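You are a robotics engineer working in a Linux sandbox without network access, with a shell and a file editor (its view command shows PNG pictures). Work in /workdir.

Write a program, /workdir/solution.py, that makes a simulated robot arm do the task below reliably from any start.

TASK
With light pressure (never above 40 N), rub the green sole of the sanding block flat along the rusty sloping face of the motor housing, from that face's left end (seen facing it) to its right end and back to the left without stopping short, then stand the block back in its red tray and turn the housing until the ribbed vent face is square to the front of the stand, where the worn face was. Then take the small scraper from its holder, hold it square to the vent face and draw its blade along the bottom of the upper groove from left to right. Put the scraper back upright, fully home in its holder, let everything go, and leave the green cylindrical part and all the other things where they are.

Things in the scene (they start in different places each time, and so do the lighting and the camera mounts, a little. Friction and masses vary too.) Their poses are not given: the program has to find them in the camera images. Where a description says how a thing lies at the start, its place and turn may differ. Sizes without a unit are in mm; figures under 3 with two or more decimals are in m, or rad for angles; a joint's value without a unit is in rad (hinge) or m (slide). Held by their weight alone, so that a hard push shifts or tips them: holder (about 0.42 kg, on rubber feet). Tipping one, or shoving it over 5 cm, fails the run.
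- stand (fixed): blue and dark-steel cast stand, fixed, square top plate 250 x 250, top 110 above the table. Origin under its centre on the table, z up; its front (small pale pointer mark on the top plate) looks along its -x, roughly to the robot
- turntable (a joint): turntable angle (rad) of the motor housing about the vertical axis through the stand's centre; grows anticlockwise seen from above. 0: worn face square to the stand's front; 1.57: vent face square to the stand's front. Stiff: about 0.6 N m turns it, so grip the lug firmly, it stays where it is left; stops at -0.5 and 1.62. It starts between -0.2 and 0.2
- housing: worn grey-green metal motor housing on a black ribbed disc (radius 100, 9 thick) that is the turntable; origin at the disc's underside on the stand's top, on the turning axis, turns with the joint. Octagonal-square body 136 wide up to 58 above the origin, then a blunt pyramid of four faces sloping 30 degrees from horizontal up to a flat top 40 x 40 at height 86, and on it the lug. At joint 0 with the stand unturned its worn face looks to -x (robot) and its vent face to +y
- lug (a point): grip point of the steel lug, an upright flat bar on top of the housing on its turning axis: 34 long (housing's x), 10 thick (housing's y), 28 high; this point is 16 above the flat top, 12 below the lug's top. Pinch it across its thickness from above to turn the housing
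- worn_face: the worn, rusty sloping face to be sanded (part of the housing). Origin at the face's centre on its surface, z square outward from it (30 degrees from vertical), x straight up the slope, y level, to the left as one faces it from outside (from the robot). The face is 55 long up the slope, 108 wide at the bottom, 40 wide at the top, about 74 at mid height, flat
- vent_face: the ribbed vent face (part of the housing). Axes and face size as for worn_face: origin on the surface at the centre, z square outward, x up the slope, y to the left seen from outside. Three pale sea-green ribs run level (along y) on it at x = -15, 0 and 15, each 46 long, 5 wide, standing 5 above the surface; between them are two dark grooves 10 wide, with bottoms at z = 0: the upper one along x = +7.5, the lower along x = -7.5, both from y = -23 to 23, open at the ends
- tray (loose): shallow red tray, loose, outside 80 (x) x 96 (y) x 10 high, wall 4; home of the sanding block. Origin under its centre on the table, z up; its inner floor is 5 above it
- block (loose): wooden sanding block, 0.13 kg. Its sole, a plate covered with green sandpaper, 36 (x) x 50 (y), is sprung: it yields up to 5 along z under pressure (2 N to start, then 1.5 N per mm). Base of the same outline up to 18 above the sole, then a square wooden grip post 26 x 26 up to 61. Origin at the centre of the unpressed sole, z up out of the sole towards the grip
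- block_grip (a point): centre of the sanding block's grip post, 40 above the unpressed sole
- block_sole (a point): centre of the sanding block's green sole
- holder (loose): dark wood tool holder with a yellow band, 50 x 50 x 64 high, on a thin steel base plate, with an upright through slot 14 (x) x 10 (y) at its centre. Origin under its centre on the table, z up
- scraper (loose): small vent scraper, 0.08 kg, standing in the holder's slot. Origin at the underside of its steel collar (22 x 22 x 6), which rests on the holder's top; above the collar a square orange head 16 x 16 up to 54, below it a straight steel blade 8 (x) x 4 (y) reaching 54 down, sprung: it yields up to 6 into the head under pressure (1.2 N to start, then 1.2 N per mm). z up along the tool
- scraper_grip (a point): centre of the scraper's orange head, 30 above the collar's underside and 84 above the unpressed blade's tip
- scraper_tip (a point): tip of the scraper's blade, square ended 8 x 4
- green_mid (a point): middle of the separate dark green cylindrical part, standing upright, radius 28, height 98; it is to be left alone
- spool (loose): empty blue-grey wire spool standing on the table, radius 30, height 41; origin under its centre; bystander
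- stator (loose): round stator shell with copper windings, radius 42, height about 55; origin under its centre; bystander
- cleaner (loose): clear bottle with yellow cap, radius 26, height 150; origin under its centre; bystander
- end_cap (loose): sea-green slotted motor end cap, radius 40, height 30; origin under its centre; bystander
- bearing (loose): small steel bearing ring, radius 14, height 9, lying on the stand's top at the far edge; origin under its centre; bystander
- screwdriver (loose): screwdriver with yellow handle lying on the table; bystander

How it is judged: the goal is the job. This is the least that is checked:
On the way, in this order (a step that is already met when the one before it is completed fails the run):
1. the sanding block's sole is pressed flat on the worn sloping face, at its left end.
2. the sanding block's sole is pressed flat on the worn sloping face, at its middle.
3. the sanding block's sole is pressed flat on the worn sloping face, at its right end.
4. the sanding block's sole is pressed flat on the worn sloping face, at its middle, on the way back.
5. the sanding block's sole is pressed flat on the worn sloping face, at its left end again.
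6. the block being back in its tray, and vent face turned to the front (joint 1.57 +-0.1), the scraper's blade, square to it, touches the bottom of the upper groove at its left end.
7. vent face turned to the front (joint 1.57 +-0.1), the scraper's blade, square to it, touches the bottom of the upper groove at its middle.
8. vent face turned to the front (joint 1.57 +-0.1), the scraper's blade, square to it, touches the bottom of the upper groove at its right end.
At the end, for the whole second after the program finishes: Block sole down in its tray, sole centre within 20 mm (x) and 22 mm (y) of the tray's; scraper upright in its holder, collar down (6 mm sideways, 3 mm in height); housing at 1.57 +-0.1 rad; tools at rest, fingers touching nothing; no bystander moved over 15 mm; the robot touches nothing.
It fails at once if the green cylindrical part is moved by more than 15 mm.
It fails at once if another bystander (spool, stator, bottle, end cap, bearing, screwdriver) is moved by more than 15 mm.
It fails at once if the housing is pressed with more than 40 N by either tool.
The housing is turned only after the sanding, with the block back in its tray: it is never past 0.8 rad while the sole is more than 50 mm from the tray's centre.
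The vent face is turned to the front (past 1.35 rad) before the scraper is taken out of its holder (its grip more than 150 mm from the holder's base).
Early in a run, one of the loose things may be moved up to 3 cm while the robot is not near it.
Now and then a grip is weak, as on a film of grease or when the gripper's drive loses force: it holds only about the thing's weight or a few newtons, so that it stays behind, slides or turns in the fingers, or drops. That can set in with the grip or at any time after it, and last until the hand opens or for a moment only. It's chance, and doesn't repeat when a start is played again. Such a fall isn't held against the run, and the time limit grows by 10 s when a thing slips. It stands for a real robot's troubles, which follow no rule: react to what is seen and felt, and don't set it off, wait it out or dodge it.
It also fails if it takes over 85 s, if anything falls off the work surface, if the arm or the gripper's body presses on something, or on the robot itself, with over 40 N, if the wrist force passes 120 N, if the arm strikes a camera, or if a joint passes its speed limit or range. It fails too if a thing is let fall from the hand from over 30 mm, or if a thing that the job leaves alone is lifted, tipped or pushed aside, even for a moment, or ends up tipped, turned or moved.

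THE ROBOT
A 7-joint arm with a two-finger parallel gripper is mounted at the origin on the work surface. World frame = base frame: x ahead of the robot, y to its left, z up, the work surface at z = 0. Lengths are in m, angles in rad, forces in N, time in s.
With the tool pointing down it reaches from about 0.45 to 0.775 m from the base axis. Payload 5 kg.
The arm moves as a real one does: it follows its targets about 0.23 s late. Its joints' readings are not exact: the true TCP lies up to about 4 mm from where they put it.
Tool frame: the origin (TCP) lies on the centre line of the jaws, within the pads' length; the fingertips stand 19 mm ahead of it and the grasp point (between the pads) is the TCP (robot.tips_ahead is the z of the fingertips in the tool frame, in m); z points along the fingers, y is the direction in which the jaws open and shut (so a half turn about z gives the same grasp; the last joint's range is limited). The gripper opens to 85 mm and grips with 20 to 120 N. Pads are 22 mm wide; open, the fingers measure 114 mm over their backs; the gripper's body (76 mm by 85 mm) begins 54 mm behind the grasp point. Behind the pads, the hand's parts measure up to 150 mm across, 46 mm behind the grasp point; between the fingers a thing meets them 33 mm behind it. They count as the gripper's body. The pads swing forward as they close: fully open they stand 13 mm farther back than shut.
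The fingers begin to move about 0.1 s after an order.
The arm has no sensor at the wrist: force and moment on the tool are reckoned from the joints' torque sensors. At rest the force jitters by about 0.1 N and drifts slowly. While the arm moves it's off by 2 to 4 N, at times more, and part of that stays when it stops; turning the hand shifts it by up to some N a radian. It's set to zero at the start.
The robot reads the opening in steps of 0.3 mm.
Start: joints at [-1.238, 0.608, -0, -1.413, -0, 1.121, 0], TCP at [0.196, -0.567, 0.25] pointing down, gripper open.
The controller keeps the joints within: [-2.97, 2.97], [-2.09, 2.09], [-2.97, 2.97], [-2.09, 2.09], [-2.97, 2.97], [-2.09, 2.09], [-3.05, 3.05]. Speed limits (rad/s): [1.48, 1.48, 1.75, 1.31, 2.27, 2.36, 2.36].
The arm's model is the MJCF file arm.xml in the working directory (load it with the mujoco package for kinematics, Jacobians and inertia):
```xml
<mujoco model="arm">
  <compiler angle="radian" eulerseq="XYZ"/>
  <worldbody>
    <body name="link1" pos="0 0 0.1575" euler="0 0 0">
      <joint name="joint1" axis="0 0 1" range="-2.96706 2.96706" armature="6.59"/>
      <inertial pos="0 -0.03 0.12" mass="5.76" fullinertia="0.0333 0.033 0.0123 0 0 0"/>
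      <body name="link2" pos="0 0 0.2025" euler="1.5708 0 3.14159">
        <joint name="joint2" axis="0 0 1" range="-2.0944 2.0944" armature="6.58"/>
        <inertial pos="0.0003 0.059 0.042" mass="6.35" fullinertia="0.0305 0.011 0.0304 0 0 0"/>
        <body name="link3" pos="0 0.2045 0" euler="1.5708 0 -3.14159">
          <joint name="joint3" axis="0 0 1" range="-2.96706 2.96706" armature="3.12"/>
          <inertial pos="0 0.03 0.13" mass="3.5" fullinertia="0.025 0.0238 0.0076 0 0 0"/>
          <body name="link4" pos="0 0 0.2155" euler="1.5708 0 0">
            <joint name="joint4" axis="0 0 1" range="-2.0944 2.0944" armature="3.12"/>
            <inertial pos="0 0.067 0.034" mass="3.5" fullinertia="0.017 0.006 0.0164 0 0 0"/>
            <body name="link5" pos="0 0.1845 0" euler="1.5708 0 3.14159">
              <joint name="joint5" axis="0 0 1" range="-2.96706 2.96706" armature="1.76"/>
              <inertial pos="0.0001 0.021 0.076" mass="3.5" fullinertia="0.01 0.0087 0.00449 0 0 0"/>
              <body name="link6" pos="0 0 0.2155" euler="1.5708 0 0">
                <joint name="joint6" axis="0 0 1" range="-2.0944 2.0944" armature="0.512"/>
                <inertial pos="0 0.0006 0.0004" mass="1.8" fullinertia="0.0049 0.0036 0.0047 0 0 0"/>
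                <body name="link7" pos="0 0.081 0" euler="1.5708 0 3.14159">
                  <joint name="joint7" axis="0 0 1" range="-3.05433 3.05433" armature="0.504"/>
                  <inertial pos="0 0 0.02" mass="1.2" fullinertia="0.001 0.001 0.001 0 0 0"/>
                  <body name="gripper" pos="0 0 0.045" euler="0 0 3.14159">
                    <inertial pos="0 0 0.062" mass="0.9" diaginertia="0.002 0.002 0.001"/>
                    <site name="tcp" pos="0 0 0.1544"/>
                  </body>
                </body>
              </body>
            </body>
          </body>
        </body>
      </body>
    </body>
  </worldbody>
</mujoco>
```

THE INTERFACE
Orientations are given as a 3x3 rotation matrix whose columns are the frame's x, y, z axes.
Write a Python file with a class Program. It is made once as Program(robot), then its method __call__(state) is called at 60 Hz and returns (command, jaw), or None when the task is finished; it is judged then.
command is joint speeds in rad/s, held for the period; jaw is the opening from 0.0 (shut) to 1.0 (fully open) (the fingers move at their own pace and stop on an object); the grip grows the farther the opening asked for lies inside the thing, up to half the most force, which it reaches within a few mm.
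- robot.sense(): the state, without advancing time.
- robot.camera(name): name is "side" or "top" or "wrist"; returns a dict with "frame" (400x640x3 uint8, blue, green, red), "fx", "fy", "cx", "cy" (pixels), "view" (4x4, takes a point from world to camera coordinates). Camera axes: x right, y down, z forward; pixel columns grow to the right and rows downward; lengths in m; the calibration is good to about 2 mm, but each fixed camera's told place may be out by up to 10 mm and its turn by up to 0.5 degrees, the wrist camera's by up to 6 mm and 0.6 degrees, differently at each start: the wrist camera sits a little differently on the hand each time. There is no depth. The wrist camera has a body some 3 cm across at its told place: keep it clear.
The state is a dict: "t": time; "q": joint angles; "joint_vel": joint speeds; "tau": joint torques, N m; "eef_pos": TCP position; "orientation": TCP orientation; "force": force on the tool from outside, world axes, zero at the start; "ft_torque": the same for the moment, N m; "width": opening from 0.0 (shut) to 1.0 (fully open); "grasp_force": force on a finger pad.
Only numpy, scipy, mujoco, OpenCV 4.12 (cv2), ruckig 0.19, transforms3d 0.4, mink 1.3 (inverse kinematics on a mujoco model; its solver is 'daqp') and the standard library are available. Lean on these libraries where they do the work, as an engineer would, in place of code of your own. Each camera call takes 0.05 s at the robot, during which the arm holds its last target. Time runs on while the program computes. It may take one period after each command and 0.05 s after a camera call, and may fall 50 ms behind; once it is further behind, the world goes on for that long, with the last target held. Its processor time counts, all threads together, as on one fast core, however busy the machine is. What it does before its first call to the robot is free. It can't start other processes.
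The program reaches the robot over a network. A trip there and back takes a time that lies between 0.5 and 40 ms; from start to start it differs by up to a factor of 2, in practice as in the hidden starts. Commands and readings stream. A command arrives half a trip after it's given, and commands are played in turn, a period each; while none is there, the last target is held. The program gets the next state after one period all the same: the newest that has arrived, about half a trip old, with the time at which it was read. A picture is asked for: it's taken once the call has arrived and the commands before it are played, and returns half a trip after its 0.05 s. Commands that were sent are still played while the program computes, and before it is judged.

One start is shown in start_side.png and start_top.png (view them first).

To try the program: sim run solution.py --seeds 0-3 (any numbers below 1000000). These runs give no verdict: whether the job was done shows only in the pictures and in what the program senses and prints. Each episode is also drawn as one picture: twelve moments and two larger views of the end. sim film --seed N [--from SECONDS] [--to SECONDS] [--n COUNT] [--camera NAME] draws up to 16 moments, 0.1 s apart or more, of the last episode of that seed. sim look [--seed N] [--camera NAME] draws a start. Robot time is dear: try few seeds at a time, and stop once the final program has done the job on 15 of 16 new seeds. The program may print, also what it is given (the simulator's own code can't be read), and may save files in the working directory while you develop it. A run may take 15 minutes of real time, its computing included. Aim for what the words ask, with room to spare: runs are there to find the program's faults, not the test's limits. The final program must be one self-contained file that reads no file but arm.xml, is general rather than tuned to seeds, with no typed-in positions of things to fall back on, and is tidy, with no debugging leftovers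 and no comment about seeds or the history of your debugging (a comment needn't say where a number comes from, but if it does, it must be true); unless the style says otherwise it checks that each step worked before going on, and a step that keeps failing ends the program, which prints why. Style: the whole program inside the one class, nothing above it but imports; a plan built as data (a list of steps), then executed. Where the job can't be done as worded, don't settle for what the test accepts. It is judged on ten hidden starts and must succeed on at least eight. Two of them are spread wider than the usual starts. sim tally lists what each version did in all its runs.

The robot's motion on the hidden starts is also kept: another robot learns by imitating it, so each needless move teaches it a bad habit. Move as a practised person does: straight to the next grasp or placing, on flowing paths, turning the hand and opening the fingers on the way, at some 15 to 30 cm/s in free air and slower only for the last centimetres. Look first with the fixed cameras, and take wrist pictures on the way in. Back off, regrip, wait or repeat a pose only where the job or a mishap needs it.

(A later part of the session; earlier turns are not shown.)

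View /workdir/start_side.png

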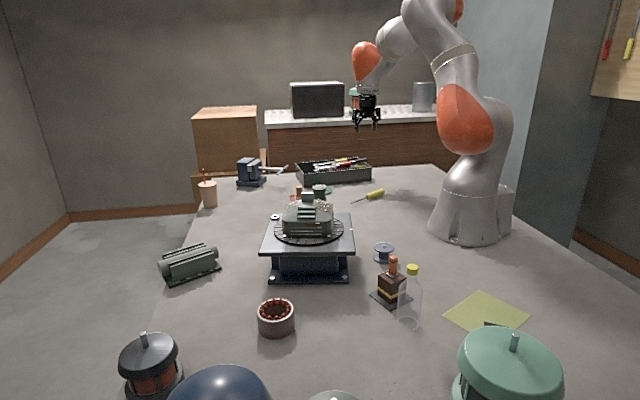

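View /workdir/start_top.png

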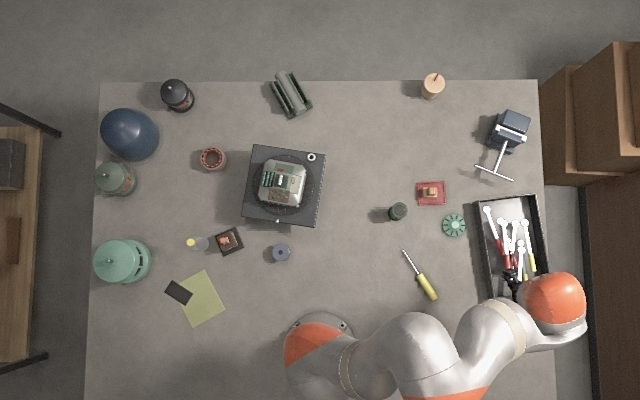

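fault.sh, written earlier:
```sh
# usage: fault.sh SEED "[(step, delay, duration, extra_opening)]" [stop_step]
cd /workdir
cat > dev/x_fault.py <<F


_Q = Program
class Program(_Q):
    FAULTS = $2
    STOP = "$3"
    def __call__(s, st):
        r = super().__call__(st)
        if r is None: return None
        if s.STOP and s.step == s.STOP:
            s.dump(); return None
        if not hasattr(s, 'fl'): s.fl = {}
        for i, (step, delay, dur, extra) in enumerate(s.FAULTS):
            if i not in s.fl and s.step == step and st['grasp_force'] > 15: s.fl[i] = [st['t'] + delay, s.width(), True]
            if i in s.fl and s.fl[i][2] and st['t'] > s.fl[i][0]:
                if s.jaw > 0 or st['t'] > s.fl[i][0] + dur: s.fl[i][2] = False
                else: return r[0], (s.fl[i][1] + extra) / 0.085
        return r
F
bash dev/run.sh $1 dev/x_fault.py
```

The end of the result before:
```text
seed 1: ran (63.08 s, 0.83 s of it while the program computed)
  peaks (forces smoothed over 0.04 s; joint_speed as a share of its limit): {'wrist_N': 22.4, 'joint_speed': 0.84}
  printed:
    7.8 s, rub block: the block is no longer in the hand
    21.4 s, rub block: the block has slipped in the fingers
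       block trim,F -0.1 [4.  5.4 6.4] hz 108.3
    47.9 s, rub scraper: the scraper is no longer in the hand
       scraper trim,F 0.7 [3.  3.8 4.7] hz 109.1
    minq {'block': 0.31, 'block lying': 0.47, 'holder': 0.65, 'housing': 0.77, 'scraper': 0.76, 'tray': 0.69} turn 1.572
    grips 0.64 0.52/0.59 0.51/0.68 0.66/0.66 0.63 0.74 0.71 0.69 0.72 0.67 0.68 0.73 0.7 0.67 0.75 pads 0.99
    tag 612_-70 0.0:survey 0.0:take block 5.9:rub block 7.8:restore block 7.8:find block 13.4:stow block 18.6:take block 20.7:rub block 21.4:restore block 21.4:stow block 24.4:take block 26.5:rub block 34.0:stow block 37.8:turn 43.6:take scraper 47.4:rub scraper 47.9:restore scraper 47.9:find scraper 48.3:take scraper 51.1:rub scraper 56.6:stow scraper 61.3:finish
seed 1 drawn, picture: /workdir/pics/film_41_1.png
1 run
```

```bash
cd /workdir && OMP_NUM_THREADS=1 python dev/show.py 612_-70 6 27; cp data/r_612_-70.pkl data/f_drop1.pkl; sim film --seed 1 --from 7 --to 22 --n 16 --camera top
```

View /workdir/pics/a.png

View /workdir/pics/b.png

```text
  6.2 +0.09 rub block     block    q=1.00 [480.9 211.3  66.5] -0.039 [0.64, 0.0, 0.0, 0.8, 2.9, 15.0]
  8.6 +0.00 find block    tray     q=0.82 [483.7 213.    0.2] 0.030 
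  8.6 +0.00 find block    block    q=0.31 [466.2 222.1  45.2] 0.080 
  8.6 +0.00 find block    block lying q=0.81 [583.9 144.5  15.7] -1.745 
  8.6 +0.00 find block    block lying q=0.47 [ 643.9 -145.7  127.1] 1.722 
  8.6 +0.00 find block    block lying q=0.52 [ 536.  -419.1   29.5] 2.946 
  8.6 +0.00 find block    block lying q=0.47 [673.1 350.9  23. ] 0.182 
  8.6 +0.00 find block    block lying q=0.58 [ 268.1 -363.7   18.5] -3.135 
 10.8 +0.10 find block    block lying q=0.73 [585.4 143.8  14.9] -1.852 
 11.1 +0.12 find block    block lying q=0.74 [585.4 143.3  14.1] -1.881 
 14.8 +0.33 stow block    block    q=1.00 [534.2 182.7 203.9] 2.486 [0.52, 0.59, 1.0, 0.3, 6.9, 18.0]
 14.8 +0.38 stow block    tray     q=0.92 [489.4 214.9  -0. ] 0.030 
 16.1 +0.10 stow block    tray     q=0.85 [487.7 214.8  -0.5] 0.032 
 18.3 +0.16 stow block    tray     q=0.77 [488.1 215.    0.2] 0.034 
 18.3 +0.24 stow block    block    q=0.50 [504.9 214.1  45.2] -3.014 
 18.6 +0.12 take block    tray     q=0.92 [483.5 214.7   0.1] 0.029 
 18.6 +0.20 take block    block    q=0.59 [504.7 213.8  45. ] -3.028 
 18.8 +0.14 take block    tray     q=0.80 [487.1 214.7  -0.1] 0.031 
 18.8 +0.21 take block    block    q=0.57 [504.2 214.4  44.8] -3.103 
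 21.0 +0.35 rub block     block    q=1.00 [506.  214.4  74.4] -3.103 [0.51, 0.68, 1.0, 0.8, -4.1, 15.5]
 21.4 +0.37 stow block    block    q=1.00 [506.6 214.7 156.3] -3.103 [0.66, 0.66, 1.0, 0.8, -4.1, 15.5]
 21.4 +0.43 stow block    tray     q=0.98 [483.6 214.7   0.1] 0.033 
 22.1 +0.09 stow block    tray     q=0.69 [486.6 215.    0.2] 0.037 
 24.1 +0.18 stow block    tray     q=0.82 [488.2 215.1   0.4] 0.035 
 24.1 +0.27 stow block    block    q=0.79 [488.9 216.6  45.4] -3.079 
 24.4 +0.15 take block    tray     q=0.85 [483.9 214.8   0.4] 0.034 
 24.4 +0.22 take block    block    q=0.86 [488.5 216.3  45.5] -3.080 
 24.6 +0.11 take block    tray     q=0.95 [483.4 214.5  -0.2] 0.035 
 24.6 +0.14 take block    block    q=0.82 [487.9 216.3  44.8] -3.084 
 26.8 +0.08 rub block     block    q=1.00 [487.8 216.3  67.6] -3.084 [0.63, 0.0, 0.0, 0.8, 2.9, 15.0]
picture: /workdir/pics/part_0_1.png
```

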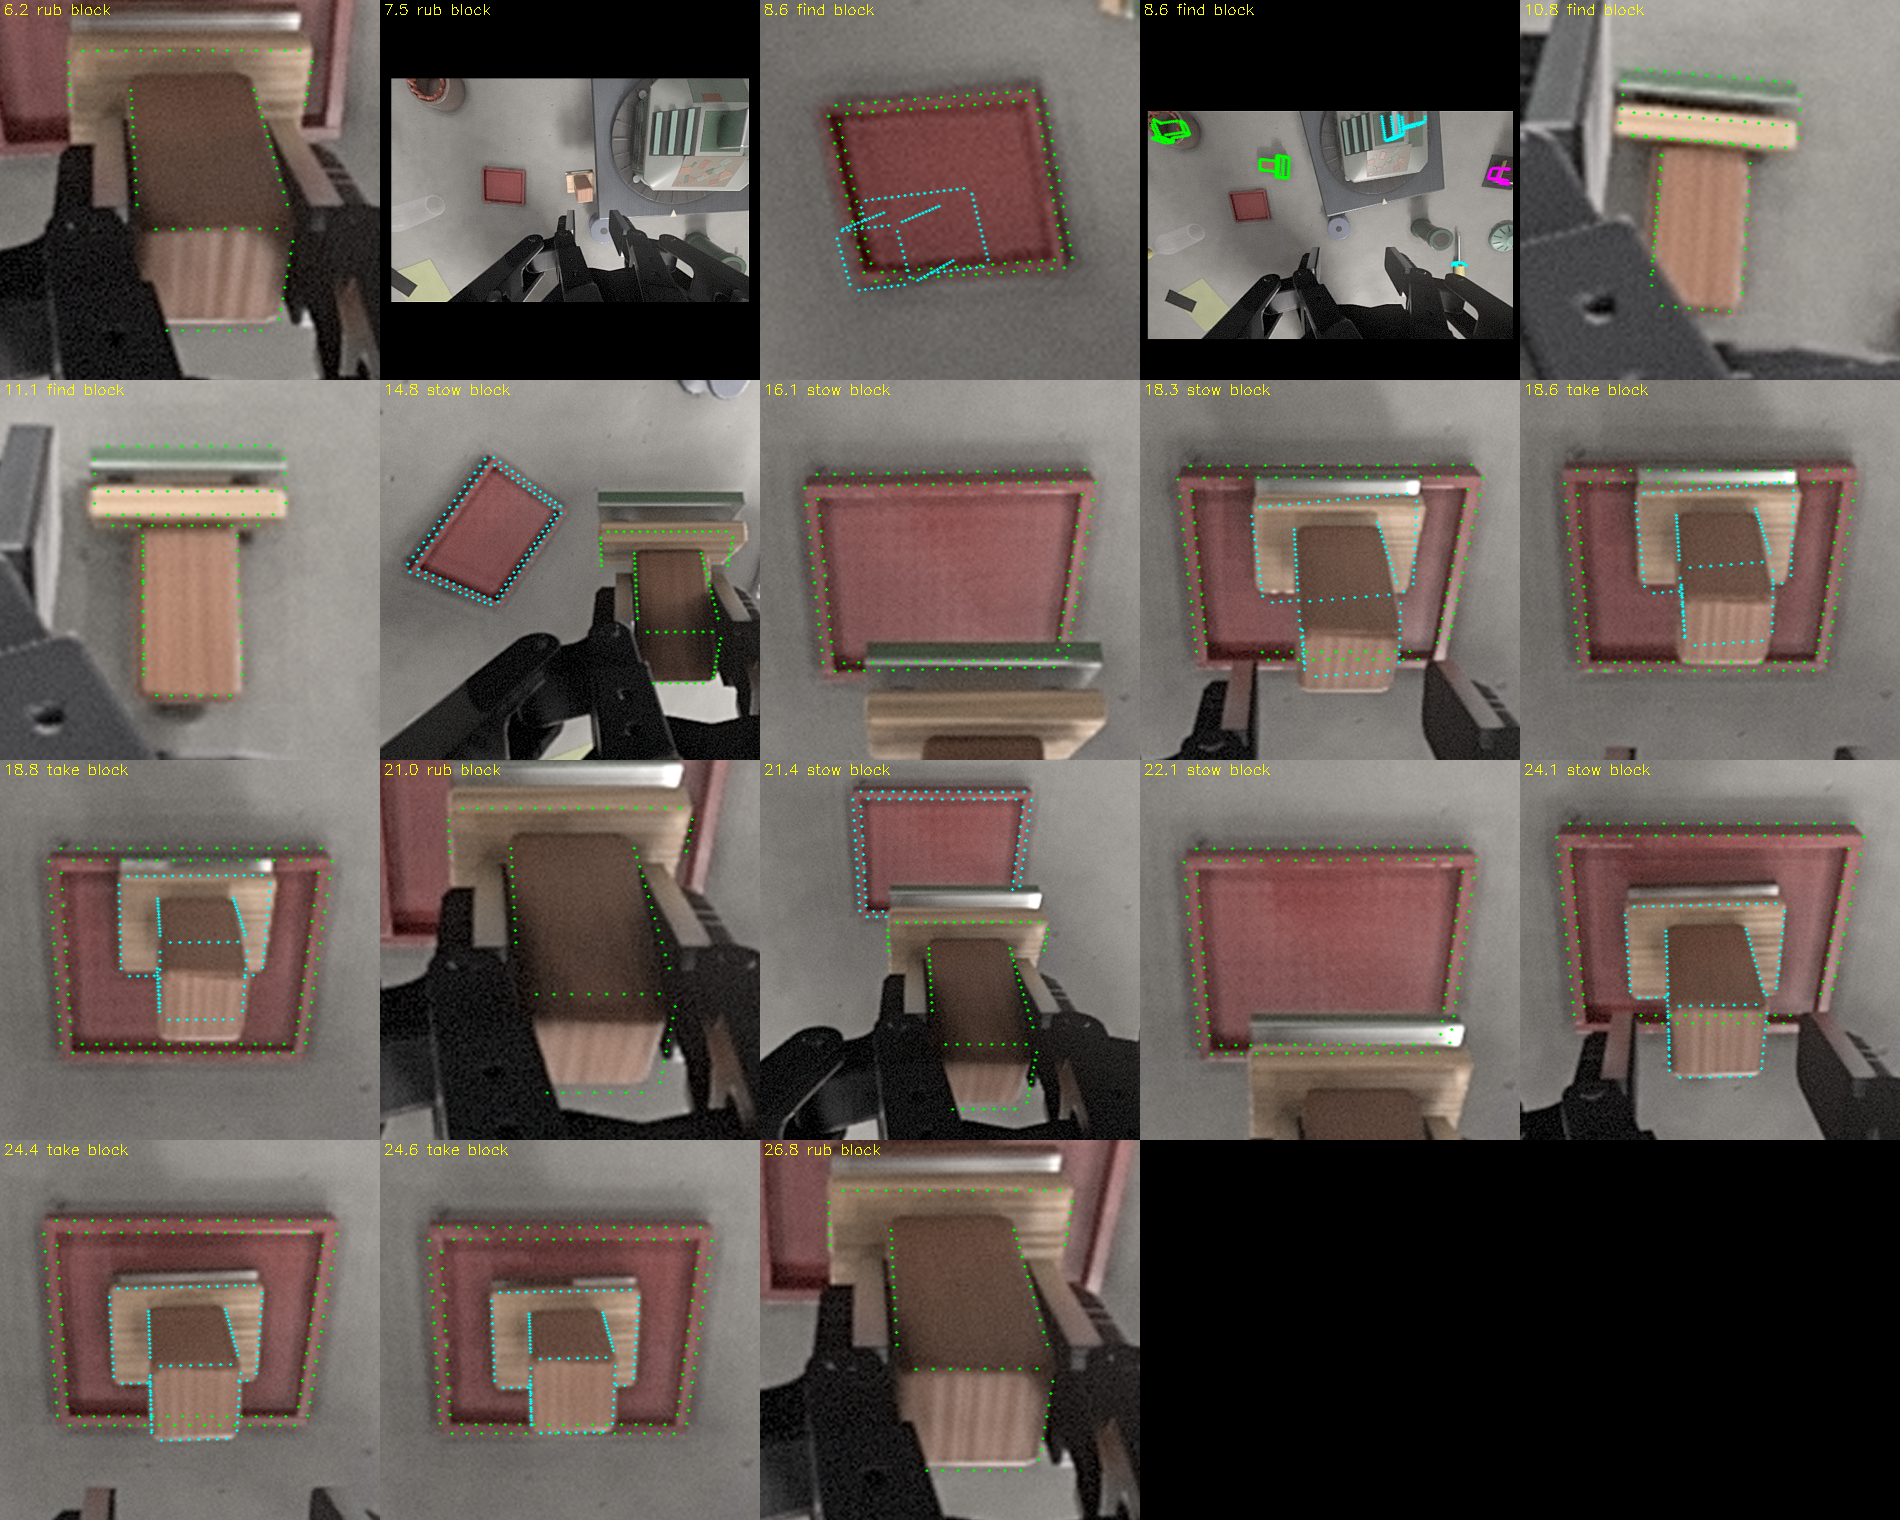

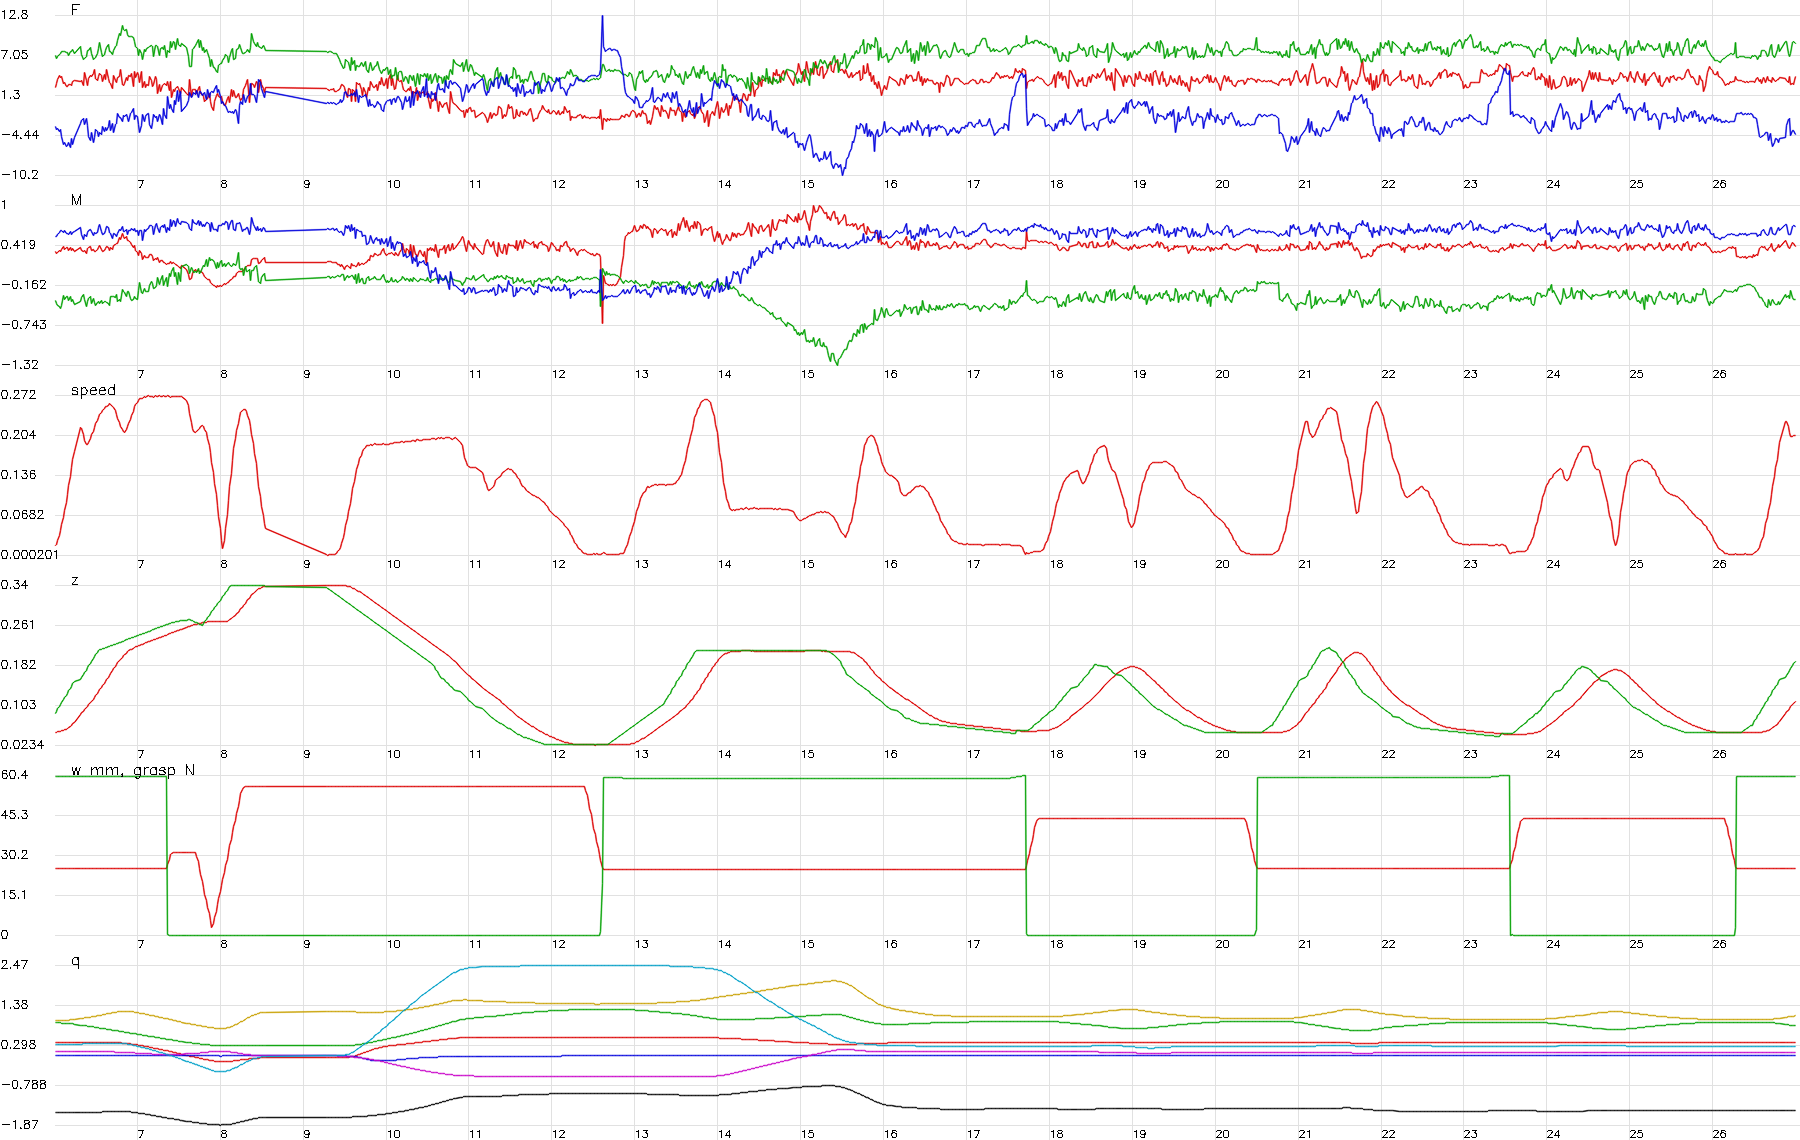

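```bash
cd /workdir && python - <<'E'
import sys; sys.path[:0]=['dev']
from ed import Ed
e=Ed()
e.r("if score < 0.55 or self.slipped:","if score < 0.55:")
e.r("if better > score + (0.04 if self.slipped else 0.16):","if better > score + 0.16:")
e.r('''        offset[:3, 3] = *offset[:2, 3] * (not wide), tool.seat
        self.at[name] = self.at[tool.home] @ offset
''','''        if wide:
            self.at[name] = self.at[tool.home] @ self.frame((0, 0, tool.seat), (0, 0, turned))
''')
e.r("offset = self.levelled(np.linalg.inv(self.at[tool.home]) @ self.at[name])","turned = self.yaw(self.at[name]) - self.yaw(self.at[tool.home])")
e.r("[:2]).max() < 0.0185","[:2]).max() < 0.014")
e.r('''        if quality >= 0.5:
            self.at[name] = pose
        return quality >= 0.5''','''        if quality >= 0.62:
            self.at[name] = pose
        return quality >= 0.62''')
e.save()
E
bash dev/fault.sh 3 "[('rub block',5.0,0.3,0.006),('rub scraper',1.2,0.3,0.008)]"
```

```text
seed 3: ran (13.53 s, 1.59 s of it while the program computed)
  peaks (forces smoothed over 0.04 s; joint_speed as a share of its limit): {'wrist_N': 6.26, 'joint_speed': 0.65}
  printed:
    9.5 s, rub block: the block is no longer in the hand
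    10.2 s, restore block: the block lies where it cannot be picked up and stood upright
    10.8 s, restore block: the block lies where it cannot be picked up and stood upright
    11.4 s, restore block: the block lies where it cannot be picked up and stood upright
    11.8 s, restore block: the block lies where it cannot be picked up and stood upright
    Giving up: this step keeps failing.
    minq {'block': 0.26, 'block lying': 0.33, 'housing': 0.96, 'tray': 0.77} turn -0.159
    grips 0.55/0.6 0.67 0.68 pads 0.97
    tag 561_-93 0.0:survey 0.0:take block 3.5:rub block 9.5:restore block 9.5:find block 10.2:restore block 10.2:find block 10.8:restore block 10.8:find block 11.4:restore block 11.4:find block
seed 3 drawn, picture: /workdir/pics/film_42_3.png
1 run
```

```bash
cd /workdir && OMP_NUM_THREADS=1 python dev/show.py 561_-93 9 10.4; cp data/r_561_-93.pkl data/f_drop2.pkl
```

View /workdir/pics/film_42_3.png

```text
 10.2 +0.00 find block    tray     q=0.77 [ 355.6 -319.9   -0.1] 0.201 
 10.2 +0.00 find block    block    q=0.31 [ 379.8 -322.    44.8] 0.197 
 10.2 +0.00 find block    block lying q=0.42 [504.7 -72.9 222.4] 2.777 
 10.2 +0.00 find block    block lying q=0.40 [521.7 -71.3 226.4] 1.267 
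 10.2 +0.00 find block    block lying q=0.54 [560.1 -91.2 153.6] 1.411 
 10.2 +0.00 find block    block lying q=0.54 [600.1 -76.5 131.6] 1.414 
 10.2 +0.00 find block    block lying q=0.81 [300.3 -84.8  14.8] -0.899
```

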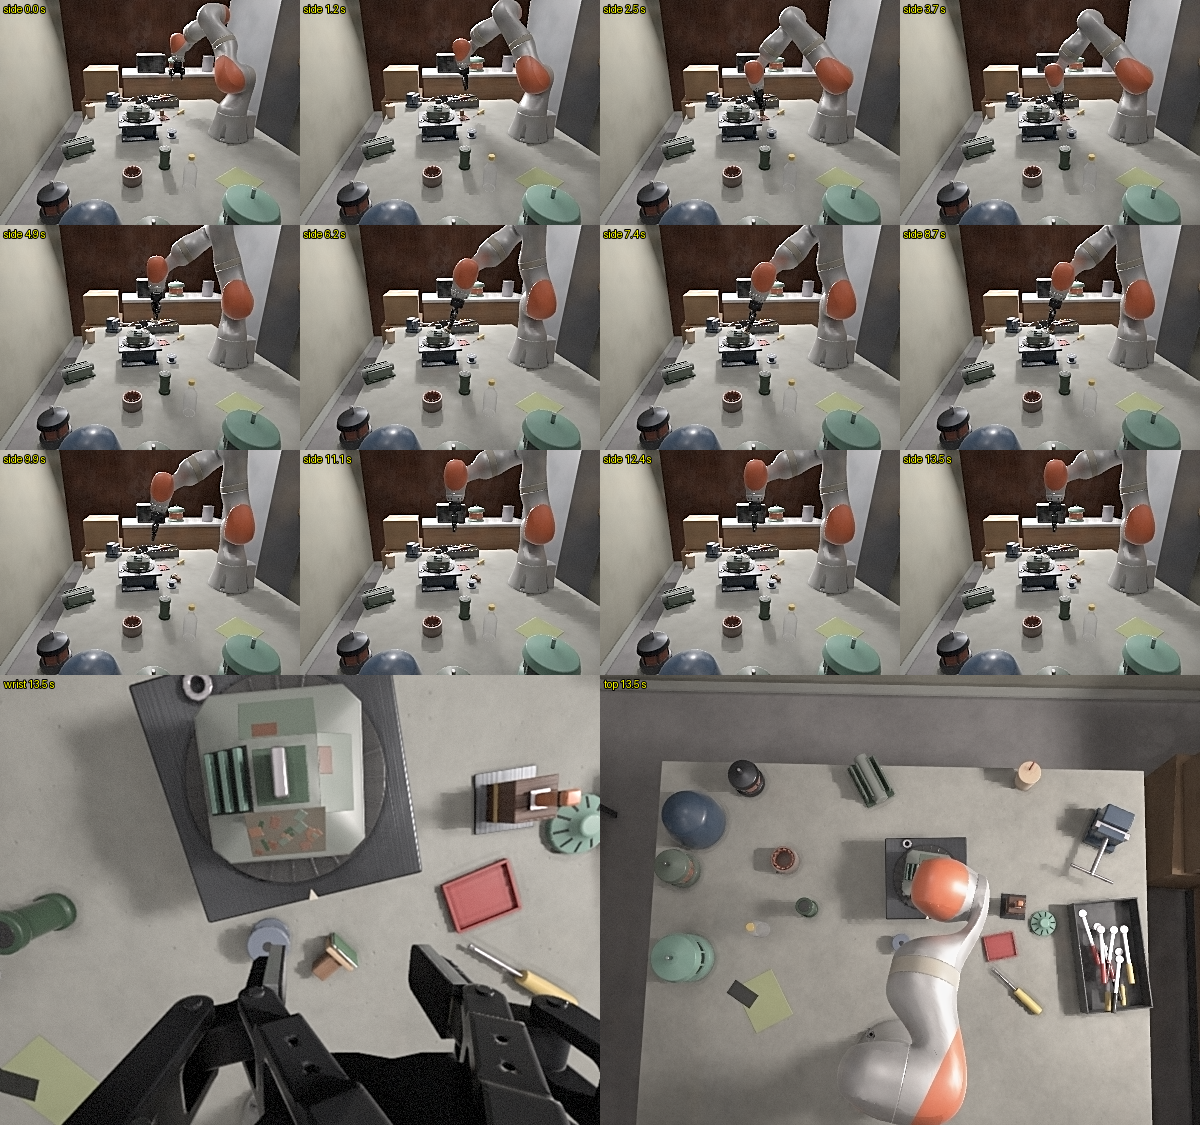

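```bash
cd /workdir && sed -i 's|^    STOP = "\$3"|    STOP = "$3"\n    def __init__(s, robot):\n        super().__init__(robot)\n        if "$4": del s.plan[1:4]|' dev/fault.sh && bash dev/fault.sh 0 "[('turn',0.6,3.0,0.004),('rub scraper',0.9,0.3,0.008)]" "" short; bash dev/fault.sh 7 "[('rub scraper',4.2,0.4,0.0007)]" "" short
```

```text
seed 0: ran (23.73 s, 1.41 s of it while the program computed)
  peaks (forces smoothed over 0.04 s; joint_speed as a share of its limit): {'wrist_N': 13.38, 'joint_speed': 0.67}
  printed:
    12.2 s, rub scraper: the scraper is no longer in the hand
    14.7 s, restore scraper: the scraper is nowhere to be seen
    17.3 s, restore scraper: the scraper is nowhere to be seen
    19.8 s, restore scraper: the scraper is nowhere to be seen
    22.2 s, restore scraper: the scraper is nowhere to be seen
    Giving up: this step keeps failing.
    minq {'holder': 0.72, 'housing': 0.65, 'scraper': 0.0, 'scraper lying': 0.42} turn 1.57
    grips 0.64 pads 0.96
    tag 635_-84 0.0:survey 0.0:turn 7.3:take scraper 10.8:rub scraper 12.2:restore scraper 12.2:find scraper 14.7:restore scraper 14.7:find scraper 17.3:restore scraper 17.3:find scraper 19.8:restore scraper 19.8:find scraper
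seed 0 drawn, picture: /workdir/pics/film_43_0.png
1 run
seed 7: ran (23.77 s, 0.08 s of it while the program computed)
  peaks (forces smoothed over 0.04 s; joint_speed as a share of its limit): {'wrist_N': 13.29, 'joint_speed': 0.49}
  printed:
       scraper trim,F 0.6 [3.1 4.1 4.7] hz 108.9
    minq {'holder': 0.84, 'housing': 0.8, 'scraper': 0.55} turn 1.574
    grips 0.6 0.73 0.7 0.68 0.72 0.64 pads 0.97
    tag 571_-55 0.0:survey 0.0:turn 7.0:take scraper 11.8:rub scraper 17.3:stow scraper 22.1:finish
seed 7 drawn, picture: /workdir/pics/film_44_7.png
1 run
```

```bash
cd /workdir && OMP_NUM_THREADS=1 python dev/show.py 635_-84 0 14.9; cp data/r_635_-84.pkl data/f_drop3.pkl
```

View /workdir/pics/film_43_0.png

View /workdir/pics/b.png

```text
  0.0 +0.00 survey        pads     q=0.96 [ 193.2 -564.7  250. ] -1.235 
  0.0 +0.00 survey        stand    q=0.99 [635.4 -84.  110. ] -0.222 
  0.0 +0.00 survey        tray     q=0.62 [555.7 202.5   0. ] 0.081 
  0.0 +0.00 survey        holder   q=0.89 [ 476.8 -286.4    0. ] 0.330 
  2.5 +0.18 turn          housing  q=0.95 [628.2 -86.4 112.1] -0.098 
  3.0 +0.11 turn          housing  q=0.83 [627.6 -86.4 111.8] -0.099 
  5.8 +0.15 turn          housing  q=0.65 [626.8 -86.  109.3] 0.815 
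  7.1 +0.14 turn          housing  q=0.67 [626.2 -85.6 110.6] 1.348 
  8.2 +0.13 take scraper  holder   q=0.73 [ 465.9 -286.3    0.6] 0.303 
  8.2 +0.18 take scraper  scraper  q=0.59 [ 467.8 -286.7   94.6] 0.285 
  8.6 +0.12 take scraper  holder   q=0.86 [ 466.8 -286.5    0.5] 0.317 
  8.6 +0.19 take scraper  scraper  q=0.75 [ 468.1 -285.9   94.6] 0.438 
 11.1 +0.08 rub scraper   scraper  q=1.00 [ 468.1 -286.1  171.1] 0.438 [0.64, 0.0, 0.0, 0.9, 3.0, 15.0]
 13.2 +0.00 find scraper  holder   q=0.83 [ 467.3 -283.9    0.4] 0.321 
 13.2 +0.00 find scraper  scraper  q=0.35 [ 471.6 -289.3   94.4] 0.258 
 13.2 +0.00 find scraper  scraper lying q=0.47 [562.7 200.4  16.9] -1.944 
 13.7 +0.00 find scraper  holder   q=0.81 [ 467.5 -284.4    0.4] 0.323 
 13.7 +0.00 find scraper  scraper  q=0.30 [ 471.8 -289.6   94.4] 0.257 
 13.7 +0.00 find scraper  scraper lying q=0.53 [555.1 188.3   7.6] -1.564 
 14.7 +0.00 find scraper  holder   q=0.87 [ 468.1 -282.8    0.2] 0.324 
 14.7 +0.00 find scraper  scraper  q=0.00 [ 468.1 -282.8   94.2] 0.245 
 14.7 +0.00 find scraper  scraper lying q=0.49 [557.  192.2   7.9] -1.390
```

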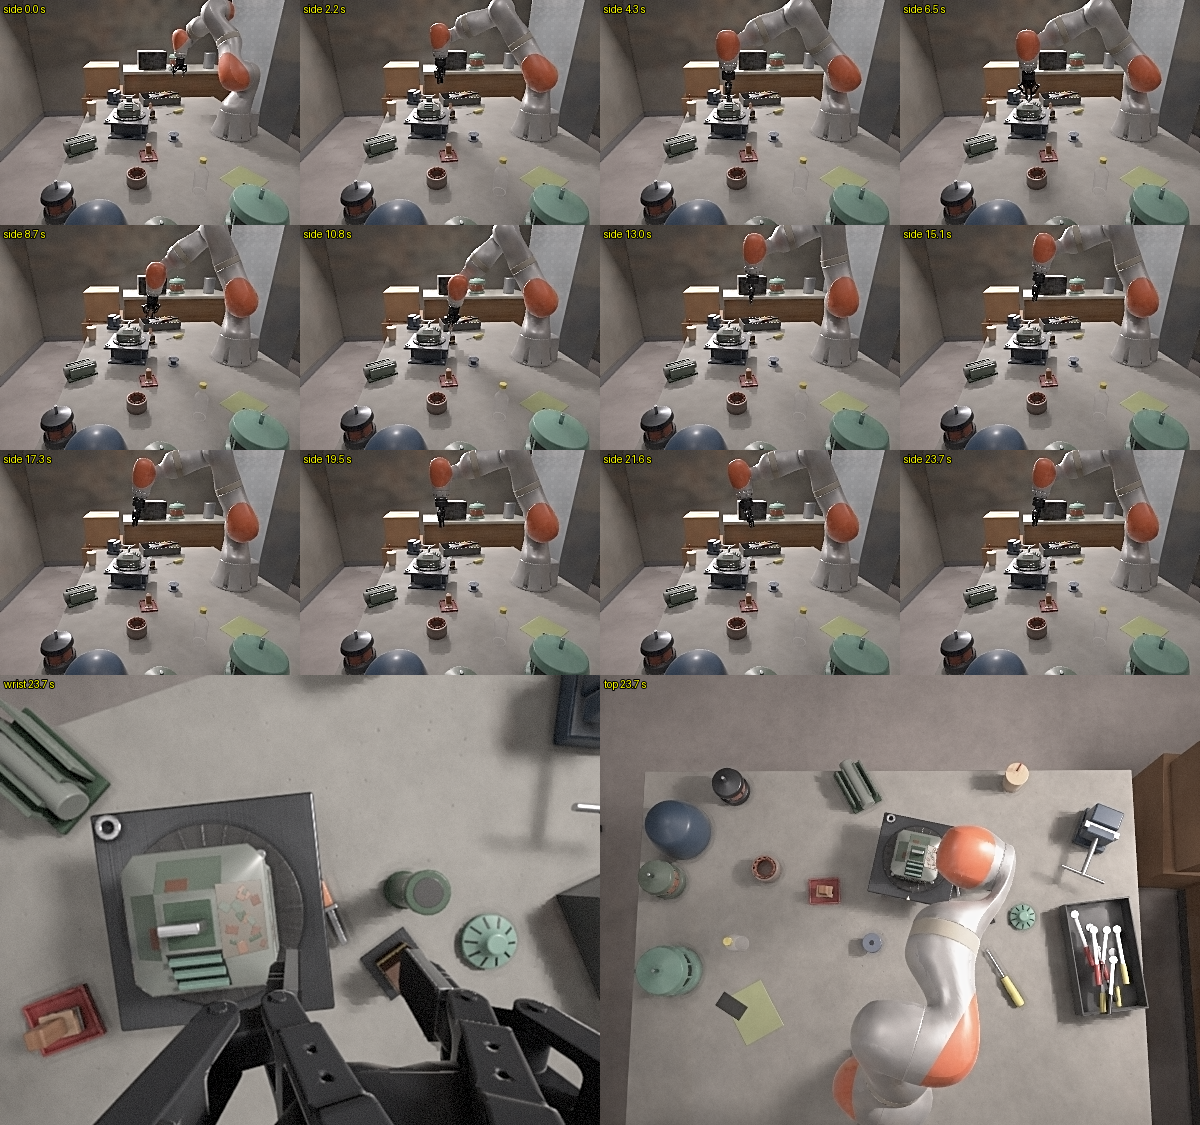

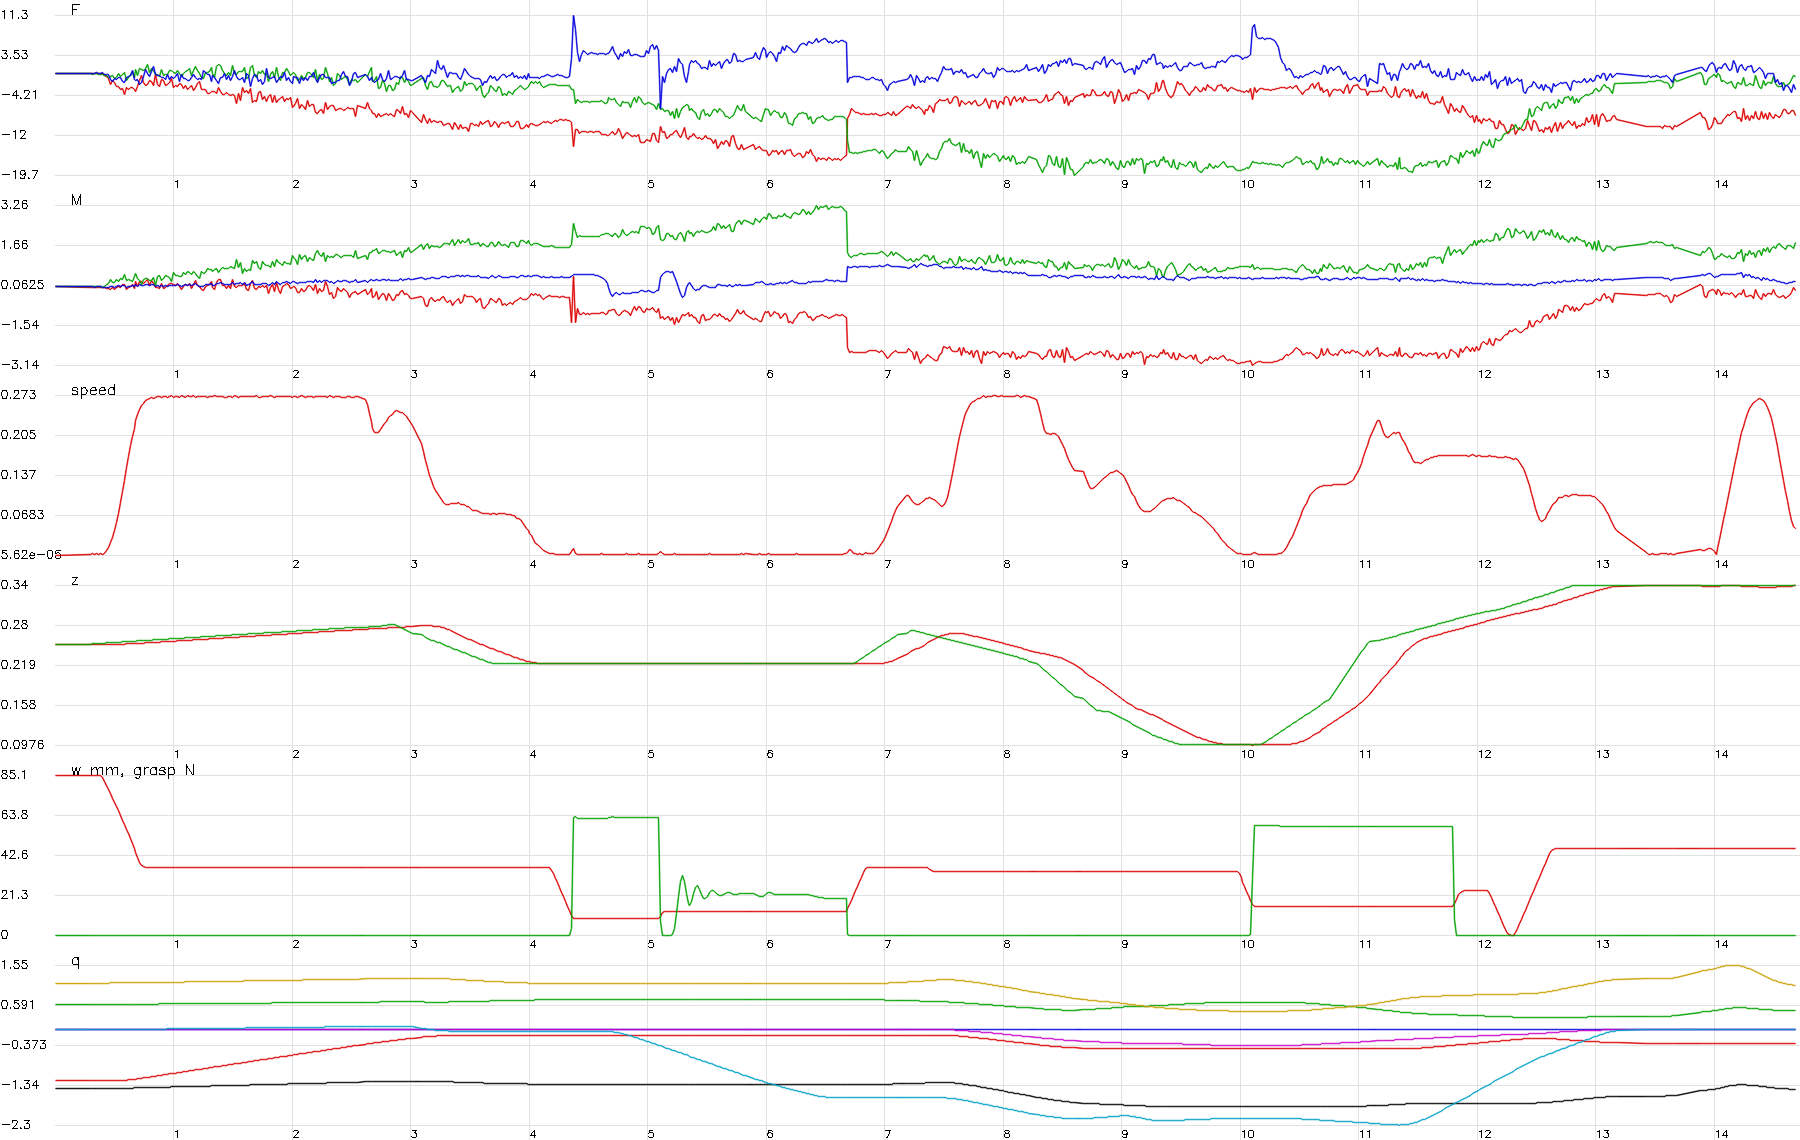

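```bash
cd /workdir && python - <<'E'
import sys; sys.path[:0]=['dev']
from ed import Ed
e=Ed()
e.r('''        for out, lean in ((-0.03, 0.0), (-0.03, 0.35), (0.08, -0.2)):
            reach = np.clip(radius + out, 0.45, 0.72)
            lookout = self.spun(angle) @ self.frame((reach, 0, 0.34), (0, lean, 0)) @ np.diag([1.0, -1, -1, 1])
''','''        outwards = 0.3 * np.sign(angle - np.arctan2(*self.at["stand"][1::-1, 3]))
        for out, aside, lean in ((-0.03, 0, 0), (0, outwards, 0.15), (0, -outwards, 0.35), (0.08, 0, -0.2)):
            reach = np.clip(radius + out, 0.45, 0.72)
            lookout = self.spun(angle + aside) @ self.frame((reach, 0, 0.34), (0, np.pi + lean, 0)) @ self.spun(np.pi)
''')
e.r('''            if np.linalg.norm(self.state["eef_pos"] - self.lead[:3]) < tolerance:
                break
''','''            gap = self.steering(self.hand(), self.lead[5]) - self.lead
            if np.linalg.norm(gap[:3]) < tolerance and np.linalg.norm(gap[3:]) < 0.03:
                break
''')
e.r('''            if self.state["grasp_force"] < 40:
                self.alarm = "the grip has gone weak"
            return (yield from self.see_housing''','''            return (yield from self.see_housing''')
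e.r('''        def check_grip(pic):
            if not''','''        def check_grip(pic):
            if not''')
e.r('''        def view(wide):
            pic = self.picture()
            yield from check_grip(pic)
''','''        def view(wide):
            pic = self.picture()
            yield from check_grip(pic)
            if self.state["grasp_force"] < self.FIRM:
                self.alarm = "the grip has gone weak"
''')
e.r('''            if self.state["grasp_force"] > 15 and len(widths) == 5 and np.ptp(widths) < 0.0004:
                break
        if abs(self.width() - thickness) > 0.004:
            found = self.width()
            yield from self.release(thickness + 0.026)
            yield from self.move(retreat, 0.12)
            raise self.Mishap(f"the fingers stopped at {1000 * found:.0f} mm")
''','''            if self.state["grasp_force"] > self.FIRM and len(widths) == 5 and np.ptp(widths) < 0.0004:
                break
        width, force = self.width(), self.state["grasp_force"]
        if abs(width - thickness) > 0.004 or force < self.FIRM:
            yield from self.release(thickness + 0.026)
            yield from self.move(retreat, 0.12)
            raise self.Mishap(f"the fingers stopped at {1000 * width:.0f} mm with {force:.0f} N")
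''')
e.r('''    OPENING = 0.085
''','''    OPENING = 0.085
    FIRM = 40                           # N on a pad; a sound grip gives about 60
''')
e.save()
E
bash dev/fault.sh 7 "[('rub scraper',4.0,0.25,0.002)]" "" short; bash dev/fault.sh 8 "[('rub scraper',0.7,0.05,0.0025)]" "" short
```

```text
seed 7: ran (36.07 s, 3.61 s of it while the program computed)
  peaks (forces smoothed over 0.04 s; joint_speed as a share of its limit): {'wrist_N': 13.3, 'joint_speed': 0.68}
  printed:
    16.8 s, rub scraper: the scraper is no longer in the hand
    20.3 s, restore scraper: the scraper lies where it cannot be picked up and stood upright
    25.0 s, restore scraper: the scraper lies where it cannot be picked up and stood upright
    29.5 s, restore scraper: the scraper lies where it cannot be picked up and stood upright
    34.1 s, restore scraper: the scraper lies where it cannot be picked up and stood upright
    Giving up: this step keeps failing.
    minq {'holder': 0.75, 'housing': 0.81, 'scraper': 0.17, 'scraper lying': 0.34} turn 1.572
    grips 0.6 0.74 0.7 pads 0.97
    tag 571_-55 0.0:survey 0.0:turn 7.0:take scraper 11.8:rub scraper 16.8:restore scraper 16.8:find scraper 20.3:restore scraper 20.3:find scraper 25.0:restore scraper 25.0:find scraper 29.5:restore scraper 29.5:find scraper
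seed 7 drawn, picture: /workdir/pics/film_45_7.png
1 run
seed 8: ran (35.11 s, 0.13 s of it while the program computed)
  peaks (forces smoothed over 0.04 s; joint_speed as a share of its limit): {'wrist_N': 43.1, 'joint_speed': 0.75}
  printed:
    14.1 s, rub scraper: the scraper has slipped in the fingers
       scraper trim,F 0.2 [3.2 4.2 4.7] hz 108.8
    minq {'holder': 0.76, 'housing': 0.66, 'scraper': 0.63} turn 1.577
    grips 0.66 0.3/0.67 0.74 0.71 0.62 0.69 0.63 0.68 0.73 0.71 pads 0.99
    tag 669_89 0.0:survey 0.0:turn 7.9:take scraper 11.8:rub scraper 14.1:restore scraper 14.1:stow scraper 20.5:take scraper 23.0:rub scraper 28.6:stow scraper 33.4:finish
seed 8 drawn, picture: /workdir/pics/film_46_8.png
1 run
```

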